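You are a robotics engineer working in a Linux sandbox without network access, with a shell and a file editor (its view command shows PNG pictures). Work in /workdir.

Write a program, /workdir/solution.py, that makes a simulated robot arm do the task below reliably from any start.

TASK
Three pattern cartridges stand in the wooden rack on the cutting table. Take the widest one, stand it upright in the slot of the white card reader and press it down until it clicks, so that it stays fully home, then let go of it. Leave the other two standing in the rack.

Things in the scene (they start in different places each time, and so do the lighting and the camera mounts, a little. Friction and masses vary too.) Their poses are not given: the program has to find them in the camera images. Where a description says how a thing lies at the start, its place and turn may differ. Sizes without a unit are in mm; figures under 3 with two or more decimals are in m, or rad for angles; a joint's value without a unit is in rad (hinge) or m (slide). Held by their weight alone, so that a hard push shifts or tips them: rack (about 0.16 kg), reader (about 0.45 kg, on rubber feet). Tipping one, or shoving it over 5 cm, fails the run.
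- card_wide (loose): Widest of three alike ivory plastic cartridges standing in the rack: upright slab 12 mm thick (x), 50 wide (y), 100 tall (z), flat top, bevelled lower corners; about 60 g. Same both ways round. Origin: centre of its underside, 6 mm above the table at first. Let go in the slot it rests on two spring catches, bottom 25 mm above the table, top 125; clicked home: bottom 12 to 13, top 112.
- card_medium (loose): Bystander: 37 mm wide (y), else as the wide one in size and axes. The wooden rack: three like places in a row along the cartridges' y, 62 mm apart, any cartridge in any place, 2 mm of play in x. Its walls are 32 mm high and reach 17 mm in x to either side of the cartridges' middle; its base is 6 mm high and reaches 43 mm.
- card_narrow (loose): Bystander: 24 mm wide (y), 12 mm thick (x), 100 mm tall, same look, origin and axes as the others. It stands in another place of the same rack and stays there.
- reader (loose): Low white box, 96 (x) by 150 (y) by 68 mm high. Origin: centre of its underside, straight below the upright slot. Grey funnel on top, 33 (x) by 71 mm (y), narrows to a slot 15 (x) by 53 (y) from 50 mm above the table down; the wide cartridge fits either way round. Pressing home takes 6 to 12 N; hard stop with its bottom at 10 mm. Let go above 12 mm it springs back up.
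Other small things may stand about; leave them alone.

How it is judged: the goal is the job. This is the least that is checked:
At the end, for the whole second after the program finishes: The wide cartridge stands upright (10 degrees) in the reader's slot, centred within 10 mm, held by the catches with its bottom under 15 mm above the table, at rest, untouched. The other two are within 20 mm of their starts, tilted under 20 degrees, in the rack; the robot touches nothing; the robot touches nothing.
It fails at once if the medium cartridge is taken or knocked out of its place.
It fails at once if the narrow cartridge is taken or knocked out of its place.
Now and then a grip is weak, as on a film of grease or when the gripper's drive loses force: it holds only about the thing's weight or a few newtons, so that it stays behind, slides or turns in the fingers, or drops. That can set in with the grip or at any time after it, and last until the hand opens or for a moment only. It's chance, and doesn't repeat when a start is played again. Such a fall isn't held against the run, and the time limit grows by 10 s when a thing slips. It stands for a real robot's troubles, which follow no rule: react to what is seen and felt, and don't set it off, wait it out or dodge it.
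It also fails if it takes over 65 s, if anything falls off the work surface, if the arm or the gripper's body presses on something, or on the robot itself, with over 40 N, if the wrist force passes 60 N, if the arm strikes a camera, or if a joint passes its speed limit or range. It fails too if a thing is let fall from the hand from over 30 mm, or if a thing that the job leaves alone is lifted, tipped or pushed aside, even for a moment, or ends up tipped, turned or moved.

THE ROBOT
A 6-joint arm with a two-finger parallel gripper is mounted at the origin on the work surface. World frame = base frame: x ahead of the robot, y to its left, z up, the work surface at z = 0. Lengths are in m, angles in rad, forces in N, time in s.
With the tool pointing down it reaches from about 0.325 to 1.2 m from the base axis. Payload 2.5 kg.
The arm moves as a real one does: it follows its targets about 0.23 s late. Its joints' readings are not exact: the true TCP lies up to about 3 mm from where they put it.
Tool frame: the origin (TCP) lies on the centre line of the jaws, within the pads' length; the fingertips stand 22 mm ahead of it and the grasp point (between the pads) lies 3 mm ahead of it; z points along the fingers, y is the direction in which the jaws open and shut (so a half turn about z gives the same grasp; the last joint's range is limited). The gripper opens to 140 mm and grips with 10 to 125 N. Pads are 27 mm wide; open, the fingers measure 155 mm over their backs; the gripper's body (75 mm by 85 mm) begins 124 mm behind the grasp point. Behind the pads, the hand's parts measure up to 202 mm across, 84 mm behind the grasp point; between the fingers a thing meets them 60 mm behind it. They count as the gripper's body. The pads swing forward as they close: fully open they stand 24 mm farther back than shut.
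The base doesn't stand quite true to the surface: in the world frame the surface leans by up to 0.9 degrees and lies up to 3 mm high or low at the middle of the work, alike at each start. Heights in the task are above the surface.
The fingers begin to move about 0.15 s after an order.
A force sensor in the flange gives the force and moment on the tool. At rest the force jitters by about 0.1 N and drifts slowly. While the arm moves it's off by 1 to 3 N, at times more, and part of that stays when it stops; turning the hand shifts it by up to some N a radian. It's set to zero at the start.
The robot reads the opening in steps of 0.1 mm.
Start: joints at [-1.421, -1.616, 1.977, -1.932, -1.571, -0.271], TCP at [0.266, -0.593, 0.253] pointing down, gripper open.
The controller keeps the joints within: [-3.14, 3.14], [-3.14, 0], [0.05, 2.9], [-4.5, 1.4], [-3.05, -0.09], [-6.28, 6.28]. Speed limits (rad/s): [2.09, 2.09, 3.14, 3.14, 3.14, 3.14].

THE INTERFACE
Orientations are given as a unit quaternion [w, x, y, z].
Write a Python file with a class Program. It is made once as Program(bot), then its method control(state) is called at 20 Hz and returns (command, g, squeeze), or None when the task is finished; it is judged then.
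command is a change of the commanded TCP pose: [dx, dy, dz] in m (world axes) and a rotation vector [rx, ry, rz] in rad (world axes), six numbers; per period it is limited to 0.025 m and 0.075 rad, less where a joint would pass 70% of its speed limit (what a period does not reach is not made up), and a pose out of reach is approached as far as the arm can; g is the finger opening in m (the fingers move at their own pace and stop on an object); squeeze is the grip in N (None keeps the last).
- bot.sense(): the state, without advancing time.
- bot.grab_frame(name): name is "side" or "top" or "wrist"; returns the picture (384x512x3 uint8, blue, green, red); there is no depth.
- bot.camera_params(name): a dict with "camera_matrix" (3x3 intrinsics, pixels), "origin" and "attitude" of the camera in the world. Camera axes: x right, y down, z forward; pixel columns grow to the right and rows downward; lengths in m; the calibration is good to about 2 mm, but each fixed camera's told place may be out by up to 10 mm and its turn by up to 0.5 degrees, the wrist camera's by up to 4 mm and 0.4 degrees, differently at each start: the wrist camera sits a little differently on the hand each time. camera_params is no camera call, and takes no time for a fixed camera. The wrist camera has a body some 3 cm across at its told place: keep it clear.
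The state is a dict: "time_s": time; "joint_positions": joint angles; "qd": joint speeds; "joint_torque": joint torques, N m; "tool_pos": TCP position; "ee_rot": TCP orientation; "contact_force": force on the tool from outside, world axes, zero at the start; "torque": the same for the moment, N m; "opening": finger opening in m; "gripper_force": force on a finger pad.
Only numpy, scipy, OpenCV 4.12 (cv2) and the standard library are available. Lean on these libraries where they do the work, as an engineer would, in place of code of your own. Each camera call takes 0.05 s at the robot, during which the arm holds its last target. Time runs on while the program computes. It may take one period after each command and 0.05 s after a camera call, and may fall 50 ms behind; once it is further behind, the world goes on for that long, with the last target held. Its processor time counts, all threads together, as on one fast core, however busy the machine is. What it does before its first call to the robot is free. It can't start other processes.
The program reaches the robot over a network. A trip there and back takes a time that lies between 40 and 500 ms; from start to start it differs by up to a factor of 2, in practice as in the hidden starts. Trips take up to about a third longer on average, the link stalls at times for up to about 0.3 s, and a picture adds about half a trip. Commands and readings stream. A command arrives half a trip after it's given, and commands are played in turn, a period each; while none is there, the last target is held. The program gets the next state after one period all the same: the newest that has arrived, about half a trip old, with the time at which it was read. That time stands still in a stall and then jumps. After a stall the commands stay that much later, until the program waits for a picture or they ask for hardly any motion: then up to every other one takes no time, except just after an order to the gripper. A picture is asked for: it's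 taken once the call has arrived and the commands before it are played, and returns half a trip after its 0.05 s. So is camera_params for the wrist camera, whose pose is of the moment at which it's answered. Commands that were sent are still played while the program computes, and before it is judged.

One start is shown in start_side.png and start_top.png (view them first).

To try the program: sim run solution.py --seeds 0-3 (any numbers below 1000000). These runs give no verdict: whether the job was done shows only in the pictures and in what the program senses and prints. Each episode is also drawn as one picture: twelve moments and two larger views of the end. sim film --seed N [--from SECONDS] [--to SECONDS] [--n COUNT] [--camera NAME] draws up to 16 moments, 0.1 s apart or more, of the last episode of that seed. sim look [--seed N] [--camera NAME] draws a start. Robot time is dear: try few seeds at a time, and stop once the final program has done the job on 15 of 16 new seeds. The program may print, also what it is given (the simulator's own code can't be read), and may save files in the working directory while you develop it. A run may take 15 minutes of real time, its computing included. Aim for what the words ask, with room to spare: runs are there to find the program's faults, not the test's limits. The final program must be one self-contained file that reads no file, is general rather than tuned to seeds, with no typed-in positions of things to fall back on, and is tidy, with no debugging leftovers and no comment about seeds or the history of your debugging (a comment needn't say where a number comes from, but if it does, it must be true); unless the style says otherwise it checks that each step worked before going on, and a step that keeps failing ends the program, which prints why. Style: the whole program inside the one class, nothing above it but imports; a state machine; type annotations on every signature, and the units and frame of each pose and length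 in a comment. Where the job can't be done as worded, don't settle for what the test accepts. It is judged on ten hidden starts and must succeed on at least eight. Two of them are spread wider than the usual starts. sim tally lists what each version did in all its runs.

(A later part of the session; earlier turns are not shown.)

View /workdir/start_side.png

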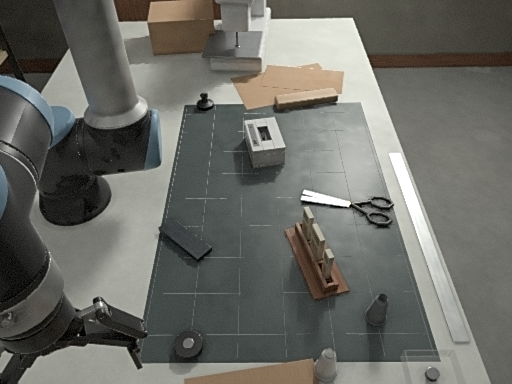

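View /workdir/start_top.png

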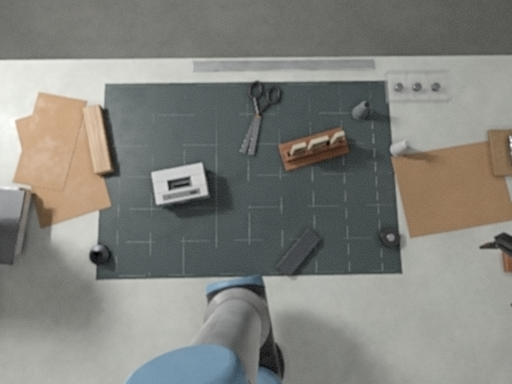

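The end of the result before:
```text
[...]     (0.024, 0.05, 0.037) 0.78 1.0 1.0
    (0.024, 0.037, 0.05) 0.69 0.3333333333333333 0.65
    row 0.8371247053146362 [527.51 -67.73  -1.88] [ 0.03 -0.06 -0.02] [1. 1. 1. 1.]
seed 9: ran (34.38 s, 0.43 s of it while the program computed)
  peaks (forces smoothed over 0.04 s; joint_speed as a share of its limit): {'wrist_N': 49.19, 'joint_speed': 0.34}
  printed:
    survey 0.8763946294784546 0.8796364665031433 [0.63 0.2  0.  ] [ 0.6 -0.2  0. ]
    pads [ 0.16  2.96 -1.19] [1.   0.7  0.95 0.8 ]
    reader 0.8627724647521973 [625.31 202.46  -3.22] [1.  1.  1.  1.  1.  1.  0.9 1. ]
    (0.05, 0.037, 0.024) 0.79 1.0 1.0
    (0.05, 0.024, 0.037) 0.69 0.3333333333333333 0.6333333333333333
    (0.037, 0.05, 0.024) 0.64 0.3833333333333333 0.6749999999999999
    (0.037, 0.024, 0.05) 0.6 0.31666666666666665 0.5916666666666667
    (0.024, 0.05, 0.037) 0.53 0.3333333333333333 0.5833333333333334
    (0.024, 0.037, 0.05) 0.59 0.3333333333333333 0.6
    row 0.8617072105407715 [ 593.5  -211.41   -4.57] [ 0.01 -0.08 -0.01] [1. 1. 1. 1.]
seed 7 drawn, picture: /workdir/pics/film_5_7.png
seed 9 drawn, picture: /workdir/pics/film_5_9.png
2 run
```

```bash
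cd /workdir; cat > show.py <<'E'
import pickle,sys,cv2,numpy as np,glob
np.set_printoptions(precision=2,suppress=True,linewidth=160)
ims=[]
for f in sorted(glob.glob('d/e1*')):
    V,L,rd,cd=pickle.load(open(f,'rb'));ims+=[v[0] for v in V[3:11]]
    last=None
    for i,(tag,st,tg) in enumerate(L):
        if tag in('close','ins','press','tip','rel') and i%2==0 and (tag!='rel' or last!='rel'):
            print(tag,'%.2f'%st['time_s'],'z %.2f tgt %.2f'%((st['tool_pos'][2]-rd[2,3])*1e3,(tg[2]-rd[2,3])*1e3),st['contact_force'],'%.1f %.1f'%(st['opening']*1e3,st['gripper_force']));last=tag
cv2.imwrite('m.png',np.vstack([np.hstack(ims[i:i+4]) for i in range(0,16,4)]))
E
python3 show.py
```

View /workdir/m.png

View /workdir/pics/film_5_7.png

```text
close 10.98 z 92.96 tgt 92.01 [ 0.52 -1.37  0.52] 36.0 0.0
close 11.37 z 92.05 tgt 92.01 [ 0.4  -1.72  0.36] 36.0 0.0
close 11.63 z 92.01 tgt 92.01 [ 0.6  -1.98  0.38] 36.0 0.0
close 11.73 z 92.01 tgt 92.01 [ 0.47 -1.86  0.41] 36.0 0.0
close 11.82 z 92.01 tgt 92.01 [ 0.66 -1.7   0.29] 36.0 0.0
close 11.93 z 92.01 tgt 92.01 [ 0.9  -1.63  0.36] 33.6 0.0
close 12.03 z 92.14 tgt 92.01 [ 3.06 -2.35  3.03] 10.8 38.9
close 12.13 z 92.16 tgt 92.01 [ 0.56 -2.    2.24] 10.8 39.2
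close 12.22 z 92.16 tgt 92.01 [ 0.58 -1.96  1.73] 10.8 39.2
close 12.33 z 92.16 tgt 92.01 [ 0.85 -1.68  1.9 ] 10.8 39.5
ins 17.12 z 167.74 tgt 166.64 [ 0.25 -0.61 -0.54] 10.6 42.2
ins 17.72 z 166.95 tgt 164.86 [ 0.12 -0.78 -0.42] 10.6 42.2
ins 17.81 z 166.94 tgt 161.64 [ 0.02 -1.08 -0.38] 10.6 42.2
ins 17.92 z 166.94 tgt 157.00 [ 0.09 -0.49 -0.61] 10.6 42.2
ins 18.01 z 166.86 tgt 152.00 [ 0.13 -0.79 -0.2 ] 10.6 42.2
ins 18.12 z 166.15 tgt 147.00 [ 0.1  -0.73 -0.13] 10.6 42.2
ins 18.20 z 164.83 tgt 142.00 [ 0.29 -0.77  0.07] 10.6 42.2
ins 18.32 z 161.78 tgt 137.00 [-0.06 -0.59 -0.02] 10.6 42.2
ins 18.42 z 158.14 tgt 132.00 [-0.12 -0.6   0.01] 10.6 42.2
ins 18.52 z 153.79 tgt 127.00 [ 0.39 -0.44 -0.05] 10.6 42.2
ins 18.62 z 149.09 tgt 122.36 [ 0.44 -0.68 -0.49] 10.6 42.2
ins 18.72 z 144.23 tgt 119.14 [-0.07 -0.36 -0.11] 10.6 42.2
ins 18.81 z 139.70 tgt 117.36 [ 0.51 -0.47  0.09] 10.6 42.2
ins 18.91 z 134.73 tgt 117.00 [-0.65 -0.93  0.25] 10.6 42.2
ins 19.02 z 129.39 tgt 117.00 [ 0.44 -0.24 -1.03] 10.6 42.2
ins 19.12 z 124.94 tgt 117.00 [ 0.8  -0.67 -0.71] 10.9 35.0
ins 19.22 z 121.45 tgt 117.00 [ 0.84 -0.9  -0.71] 11.7 7.9
ins 19.32 z 119.16 tgt 117.00 [ 0.15 -0.72 -0.58] 11.7 7.6
press 19.42 z 117.95 tgt 116.70 [ 0.1  -0.49 -0.41] 11.7 7.6
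press 19.51 z 117.42 tgt 116.10 [ 0.2  -0.04 -0.48] 11.7 7.6
press 19.62 z 117.14 tgt 115.50 [-0.06 -0.56 -0.36] 11.7 7.6
press 19.71 z 117.03 tgt 114.90 [-0.12 -0.38 -0.19] 11.7 7.6
press 19.82 z 116.93 tgt 114.30 [ 0.24 -0.31 -0.27] 11.7 7.6
press 19.92 z 116.65 tgt 113.70 [-0.01 -0.12 -0.38] 11.7 7.6
press 20.02 z 116.21 tgt 113.10 [-0.01 -0.38 -0.22] 11.7 7.6
press 20.11 z 115.72 tgt 112.50 [ 0.22 -0.31 -0.2 ] 11.7 7.6
press 20.21 z 115.16 tgt 111.90 [ 0.23 -0.16  0.21] 11.7 7.6
press 20.32 z 114.52 tgt 111.30 [ 0.08 -0.02 -0.29] 11.7 7.6
press 20.42 z 113.93 tgt 110.70 [ 0.07 -0.11 -0.24] 11.7 7.6
press 20.51 z 113.38 tgt 110.10 [ 0.   -0.49 -0.11] 11.7 7.6
press 20.62 z 112.73 tgt 109.50 [ 0.12 -0.76 -0.16] 11.7 7.6
press 20.72 z 112.14 tgt 108.90 [-0.09 -0.57 -0.26] 11.7 7.6
press 20.82 z 111.59 tgt 108.30 [-0.12 -0.31  1.67] 11.7 7.6
press 20.91 z 111.07 tgt 107.70 [-0.14 -0.3   1.25] 11.7 7.6
press 21.00 z 110.53 tgt 107.10 [-0.07 -0.06  1.28] 11.8 7.6
press 21.12 z 109.83 tgt 106.50 [-0.36 -0.55  1.11] 11.8 7.6
press 21.21 z 109.28 tgt 105.90 [-0.27 -0.56  1.53] 11.8 7.6
press 21.32 z 108.63 tgt 105.30 [-0.2  -0.72  1.24] 11.8 7.6
press 21.41 z 108.08 tgt 104.70 [-0.3  -0.78  1.32] 11.8 7.6
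press 21.52 z 107.43 tgt 104.10 [-0.27 -0.45  1.1 ] 11.8 7.6
press 21.61 z 106.88 tgt 103.50 [ 0.11 -0.58  1.16] 11.8 7.6
press 21.72 z 106.23 tgt 102.90 [-0.09 -0.65  1.12] 11.8 7.6
press 21.82 z 105.63 tgt 102.30 [ 0.08 -0.76  0.97] 11.8 7.6
press 21.92 z 105.03 tgt 101.70 [ 0.01 -0.41  1.14] 11.8 7.6
press 22.02 z 104.43 tgt 101.10 [-0.17 -0.35  1.24] 11.8 7.6
press 22.12 z 103.83 tgt 100.50 [ 0.34 -0.8   1.09] 11.8 7.6
press 22.22 z 103.23 tgt 99.90 [-0.13 -0.25  1.42] 11.8 7.6
press 22.31 z 102.68 tgt 99.30 [ 0.02 -0.62  1.4 ] 11.8 7.6
press 22.42 z 102.03 tgt 98.70 [ 0.34 -0.43  1.21] 11.8 7.6
press 22.51 z 101.48 tgt 98.10 [-0.14 -0.6   1.91] 11.6 17.7
press 22.60 z 101.01 tgt 97.50 [-0.25 -0.71  2.75] 11.6 17.8
press 22.71 z 100.43 tgt 96.90 [ 0.28 -0.24  3.41] 11.6 17.9
press 22.82 z 99.85 tgt 96.30 [ 0.02 -0.36  4.39] 11.6 18.0
press 22.92 z 99.31 tgt 95.70 [ 0.17 -0.56  4.85] 11.6 18.1
press 23.00 z 98.86 tgt 95.10 [-0.47 -0.84  5.65] 11.6 18.1
press 23.11 z 98.27 tgt 94.50 [ 0.02 -0.57  6.19] 11.6 18.2
press 23.21 z 97.73 tgt 93.90 [-0.1  -0.42  7.  ] 11.6 18.3
press 23.32 z 97.08 tgt 93.30 [ 0.01 -0.51  5.5 ] 11.6 18.2
press 23.41 z 96.44 tgt 93.00 [ 0.56 -0.28  3.06] 11.6 17.9
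press 23.52 z 95.61 tgt 93.00 [ 0.65 -0.34  0.95] 11.6 17.6
press 23.62 z 95.08 tgt 93.00 [-0.06 -0.54  4.22] 11.6 18.0
press 23.71 z 94.55 tgt 93.00 [ 0.03 -0.51  4.42] 11.6 18.0
press 23.82 z 93.96 tgt 93.00 [-0.35 -0.36  4.45] 11.6 18.1
press 23.91 z 93.65 tgt 93.00 [-0.31 -0.9   4.5 ] 11.6 18.1
press 24.02 z 93.46 tgt 93.00 [-0.27 -0.54  4.52] 11.6 18.1
rel 24.11 z 93.39 tgt 93.00 [-0.27 -0.51  4.86] 11.6 18.1
tip 29.07 z 139.79 tgt 138.80 [-0.38  0.47  4.7 ] 0.0 2.2
tip 29.18 z 139.56 tgt 138.40 [-0.13  0.53  4.8 ] 0.0 2.2
tip 29.28 z 139.46 tgt 138.00 [-0.44  0.43  4.7 ] 0.0 2.2
tip 29.37 z 139.42 tgt 137.60 [-0.27  0.57  4.6 ] 0.0 2.3
tip 29.48 z 139.36 tgt 137.20 [-0.54  0.7   5.18] 0.0 2.3
tip 29.58 z 139.17 tgt 136.80 [-0.33  0.69  4.97] 0.0 2.3
tip 29.68 z 138.89 tgt 136.40 [-0.52  0.9   5.01] 0.0 2.3
tip 29.78 z 138.55 tgt 136.00 [-0.44  0.54  5.16] 0.0 2.4
tip 29.88 z 138.18 tgt 135.60 [-0.1   0.69  5.08] 0.0 2.4
tip 29.98 z 137.83 tgt 135.20 [-0.48  0.72  5.2 ] 0.0 2.5
tip 30.08 z 137.41 tgt 134.80 [-0.54  0.68  5.37] 0.0 2.5
tip 30.18 z 137.05 tgt 134.40 [-0.58  0.54  5.52] 0.0 2.6
tip 30.27 z 136.69 tgt 134.00 [-0.7   0.5   5.79] 0.0 2.6
tip 30.38 z 136.23 tgt 133.60 [ 0.57 -0.98  1.7 ] 0.0 0.3
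tip 30.48 z 135.57 tgt 133.20 [-0.63  0.8   4.34] 0.0 1.8
tip 30.58 z 135.31 tgt 132.80 [-0.48  0.63  4.48] 0.0 2.1
tip 30.68 z 134.97 tgt 132.40 [-0.59  0.86  4.77] 0.0 2.1
tip 30.77 z 134.58 tgt 132.00 [-0.9   0.79  4.74] 0.0 2.2
tip 30.88 z 134.16 tgt 131.60 [-0.5   0.69  4.81] 0.0 2.3
tip 30.98 z 133.76 tgt 131.20 [-0.68  0.93  5.18] 0.0 2.3
tip 31.07 z 133.41 tgt 130.80 [-0.33  0.59  5.02] 0.0 2.4
tip 31.18 z 133.06 tgt 130.40 [-0.92  1.05  8.22] 0.0 3.8
tip 31.28 z 132.96 tgt 130.00 [-1.16  1.34 12.05] 0.0 5.9
tip 31.38 z 132.88 tgt 129.60 [-1.46  1.7  16.27] 0.0 7.8
tip 31.48 z 132.81 tgt 129.60 [-1.85  1.68 19.57] 0.0 9.7
tip 31.57 z 132.71 tgt 129.60 [-4.82  0.93 26.06] 0.0 12.9
tip 31.68 z 132.60 tgt 129.60 [-7.86 -0.08 32.98] 0.0 16.4
tip 31.77 z 132.52 tgt 129.60 [-9.99 -0.64 38.31] 0.0 19.0
tip 31.88 z 132.47 tgt 129.60 [-11.22  -0.65  41.86] 0.0 20.8
tip 31.98 z 132.45 tgt 129.60 [-12.03  -0.84  43.49] 0.0 21.5
tip 32.08 z 132.44 tgt 129.60 [-11.7   -0.75  44.04] 0.0 21.7
close 11.12 z 92.61 tgt 91.77 [-1.25 -1.77  0.31] 36.0 0.0
close 11.63 z 91.78 tgt 91.77 [-1.26 -1.99  0.17] 36.0 0.0
close 11.73 z 91.77 tgt 91.77 [-0.98 -1.8   0.21] 36.0 0.0
close 11.83 z 91.77 tgt 91.77 [-1.02 -1.89  0.44] 36.0 0.0
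close 11.93 z 91.77 tgt 91.77 [-1.38 -2.19  0.15] 35.1 0.0
close 12.03 z 91.77 tgt 91.77 [-1.13 -2.    0.39] 13.7 0.0
close 12.12 z 91.90 tgt 91.77 [-1.07 -2.11  1.5 ] 10.8 39.4
close 12.22 z 91.90 tgt 91.77 [-0.99 -2.23  1.53] 10.8 39.4
close 12.33 z 91.90 tgt 91.77 [-0.61 -1.88  1.81] 10.8 39.4
close 12.43 z 91.90 tgt 91.77 [-1.14 -2.14  1.61] 10.8 39.4
ins 17.88 z 166.94 tgt 165.93 [-0.17 -0.67 -0.02] 10.8 39.1
ins 17.98 z 166.93 tgt 163.43 [-0.31 -0.42 -0.15] 10.8 39.1
ins 18.08 z 166.93 tgt 159.50 [-0.23 -0.86 -0.12] 10.8 39.1
ins 18.18 z 166.89 tgt 154.50 [-0.01 -0.62  0.04] 10.8 39.1
ins 18.28 z 166.46 tgt 149.50 [-0.19 -0.56 -0.04] 10.8 39.1
ins 18.38 z 165.15 tgt 144.50 [-0.55 -0.5   0.25] 10.8 39.1
ins 18.47 z 163.16 tgt 139.50 [-0.4  -0.72  0.24] 10.8 39.1
ins 18.58 z 159.16 tgt 134.50 [-0.09 -0.29 -0.05] 10.8 39.1
ins 18.68 z 154.93 tgt 129.50 [-0.17 -0.98 -0.85] 10.8 39.1
ins 18.78 z 150.28 tgt 124.50 [-0.02 -1.05 -0.35] 10.8 39.1
ins 18.88 z 145.44 tgt 120.57 [ 0.02 -0.03 -0.08] 10.8 39.1
ins 18.98 z 140.51 tgt 118.07 [-0.21 -0.51 -0.36] 10.8 39.1
ins 19.08 z 135.54 tgt 117.00 [-0.42 -0.66 -0.07] 10.8 39.1
ins 19.18 z 130.58 tgt 117.00 [-0.75 -1.19  0.13] 10.8 39.1
ins 19.28 z 125.96 tgt 117.00 [-0.21 -0.55 -0.12] 10.8 39.1
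ins 19.38 z 122.20 tgt 117.00 [-0.04 -0.78 -0.52] 10.8 39.1
ins 19.48 z 119.76 tgt 117.00 [ 0.09 -0.45 -0.41] 10.8 39.1
ins 19.58 z 118.16 tgt 117.00 [-0.19 -0.92 -0.75] 10.8 39.1
press 19.68 z 117.52 tgt 116.40 [-0.18 -0.31 -0.36] 10.8 39.1
press 19.78 z 117.17 tgt 115.80 [ 0.08 -0.34 -0.06] 10.8 39.1
press 19.88 z 117.04 tgt 115.20 [-0.41 -0.77 -0.37] 10.8 39.1
press 19.98 z 116.96 tgt 114.60 [-0.52 -0.41 -0.19] 10.8 39.1
press 20.07 z 116.75 tgt 114.00 [-0.16 -0.52 -0.1 ] 10.8 39.1
press 20.18 z 116.35 tgt 113.40 [ 0.05 -0.41 -0.38] 10.8 39.1
press 20.28 z 115.80 tgt 112.80 [-0.07 -0.39 -0.57] 10.8 39.1
press 20.38 z 115.24 tgt 112.20 [-0.31 -0.37 -0.21] 10.8 39.1
press 20.48 z 114.66 tgt 111.60 [-0.39 -0.69 -0.57] 10.8 39.1
press 20.57 z 114.11 tgt 111.00 [-0.57 -0.65 -0.3 ] 10.8 39.1
press 20.68 z 113.46 tgt 110.40 [-0.13 -0.4  -0.27] 10.8 39.1
press 20.78 z 112.87 tgt 109.80 [-0.14 -0.83 -0.46] 10.8 39.1
press 20.88 z 112.27 tgt 109.20 [-0.2  -0.51 -0.09] 10.8 39.1
press 20.98 z 111.67 tgt 108.60 [-0.07 -0.68 -0.4 ] 10.8 39.1
press 21.08 z 111.07 tgt 108.00 [-0.23 -0.73 -0.17] 10.8 39.1
press 21.18 z 110.63 tgt 107.40 [-0.56 -0.63  1.29] 10.8 39.3
press 21.28 z 110.07 tgt 106.80 [-0.5  -0.32  2.45] 10.8 39.3
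press 21.38 z 109.53 tgt 106.20 [-0.84 -0.73  2.62] 10.8 39.4
press 21.48 z 108.98 tgt 105.60 [-0.12 -0.39  3.38] 10.8 39.5
press 21.58 z 108.43 tgt 105.00 [-0.23 -0.45  4.04] 10.8 39.6
press 21.68 z 107.94 tgt 104.40 [-0.59 -0.25  4.83] 10.8 39.6
press 21.78 z 107.35 tgt 103.80 [-0.43 -0.32  5.29] 10.8 39.7
press 21.88 z 106.80 tgt 103.20 [-0.47 -0.02  5.73] 10.8 39.8
press 21.98 z 106.18 tgt 102.60 [-0.32 -0.16  3.96] 10.8 39.6
press 22.08 z 105.41 tgt 102.00 [-0.09 -0.03  1.63] 10.8 39.4
press 22.18 z 104.65 tgt 101.40 [ 0.08 -0.48  3.65] 10.8 39.6
press 22.28 z 104.17 tgt 100.80 [-0.93 -0.47  3.61] 10.8 39.6
press 22.38 z 103.59 tgt 100.20 [-1.23 -0.54  3.85] 10.8 39.6
press 22.48 z 103.00 tgt 99.60 [-1.08 -0.69  4.11] 10.8 39.6
press 22.58 z 102.41 tgt 99.00 [-0.46 -0.86  4.32] 10.8 39.6
press 22.68 z 101.82 tgt 98.40 [-0.95 -0.72  4.25] 10.8 39.6
press 22.78 z 101.23 tgt 97.80 [-1.28 -0.44  4.92] 10.8 39.6
press 22.88 z 100.69 tgt 97.20 [-0.97 -0.91  4.91] 10.8 39.7
press 22.98 z 100.05 tgt 96.60 [-0.7  -0.2   4.61] 10.8 39.7
press 23.07 z 99.56 tgt 96.00 [-1.38 -0.92  5.07] 10.8 39.7
press 23.18 z 98.79 tgt 95.40 [-0.77 -0.2   3.98] 10.8 39.6
press 23.28 z 98.21 tgt 94.80 [-0.94  0.01  4.52] 10.8 39.6
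press 23.37 z 97.72 tgt 94.20 [-0.71 -0.03  4.22] 10.8 39.6
press 23.48 z 97.03 tgt 93.60 [-1.19  0.19  4.63] 10.8 39.7
press 23.58 z 96.54 tgt 93.00 [-1.92 -0.13 10.37] 10.8 40.2
press 23.68 z 96.42 tgt 93.00 [-3.27 -0.32 17.39] 10.9 40.9
press 23.78 z 96.31 tgt 93.00 [-4.51 -0.58 23.9 ] 10.9 41.4
press 23.88 z 96.21 tgt 93.00 [-5.67 -0.94 30.65] 10.9 41.9
press 23.98 z 96.10 tgt 93.00 [-8.6  -1.41 39.56] 10.9 42.3
press 24.07 z 96.03 tgt 93.00 [-9.64 -2.27 42.87] 10.9 42.3
press 24.18 z 96.00 tgt 93.00 [-11.99  -1.95  46.38] 10.9 42.4
press 24.28 z 95.97 tgt 93.00 [-11.75  -1.95  46.92] 10.9 42.4
rel 24.38 z 95.97 tgt 93.00 [-12.23  -1.96  47.53] 10.9 42.4
tip 29.03 z 139.76 tgt 138.80 [-0.09 -0.71  0.01] 0.0 0.0
tip 29.13 z 139.34 tgt 138.40 [ 0.11 -0.56 -0.13] 0.0 0.0
tip 29.23 z 139.15 tgt 138.00 [-0.23 -0.51 -0.01] 0.0 0.0
tip 29.32 z 139.07 tgt 137.60 [-0.06 -0.52  0.08] 0.0 0.0
tip 29.43 z 138.95 tgt 137.20 [-0.45 -0.69  0.02] 0.0 0.0
tip 29.52 z 138.74 tgt 136.80 [-0.58 -0.59  0.09] 0.0 0.0
tip 29.63 z 138.39 tgt 136.40 [-0.15 -0.65  0.49] 0.0 0.0
tip 29.73 z 138.03 tgt 136.00 [-0.38 -0.44  0.25] 0.0 0.0
tip 29.82 z 137.69 tgt 135.60 [-0.32 -0.77  0.16] 0.0 0.0
tip 29.93 z 137.28 tgt 135.20 [-0.22 -0.62  0.64] 0.0 0.0
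tip 30.02 z 136.92 tgt 134.80 [-0.3  -0.38  0.21] 0.0 0.0
tip 30.13 z 136.62 tgt 134.40 [-0.77 -0.24  3.22] 0.0 1.7
tip 30.23 z 136.39 tgt 134.00 [-0.7  -0.36  4.11] 0.0 2.0
tip 30.33 z 136.01 tgt 133.60 [-0.7  -0.1   4.22] 0.0 2.0
tip 30.43 z 135.61 tgt 133.20 [-1.06 -0.46  4.72] 0.0 2.1
tip 30.52 z 135.25 tgt 132.80 [-1.39 -0.54  4.65] 0.0 2.2
tip 30.63 z 134.83 tgt 132.40 [-0.86 -0.4   4.75] 0.0 2.3
tip 30.73 z 134.47 tgt 132.00 [-1.22 -0.11  4.93] 0.0 2.3
tip 30.82 z 134.07 tgt 131.60 [-1.18  0.14  6.23] 0.0 3.0
tip 30.93 z 133.94 tgt 131.40 [-3.54  0.13 12.95] 0.0 6.1
tip 31.03 z 133.86 tgt 131.40 [-4.9   0.43 16.81] 0.0 8.5
tip 31.12 z 133.80 tgt 131.40 [-6.04  0.48 21.32] 0.0 10.6
tip 31.23 z 133.72 tgt 131.40 [-6.93  0.56 25.98] 0.0 12.8
tip 31.33 z 133.67 tgt 131.40 [-7.65  0.74 29.3 ] 0.0 14.5
tip 31.42 z 133.65 tgt 131.40 [-8.43  0.62 30.47] 0.0 15.2
tip 31.53 z 133.64 tgt 131.40 [-8.37  1.03 31.52] 0.0 15.5
```

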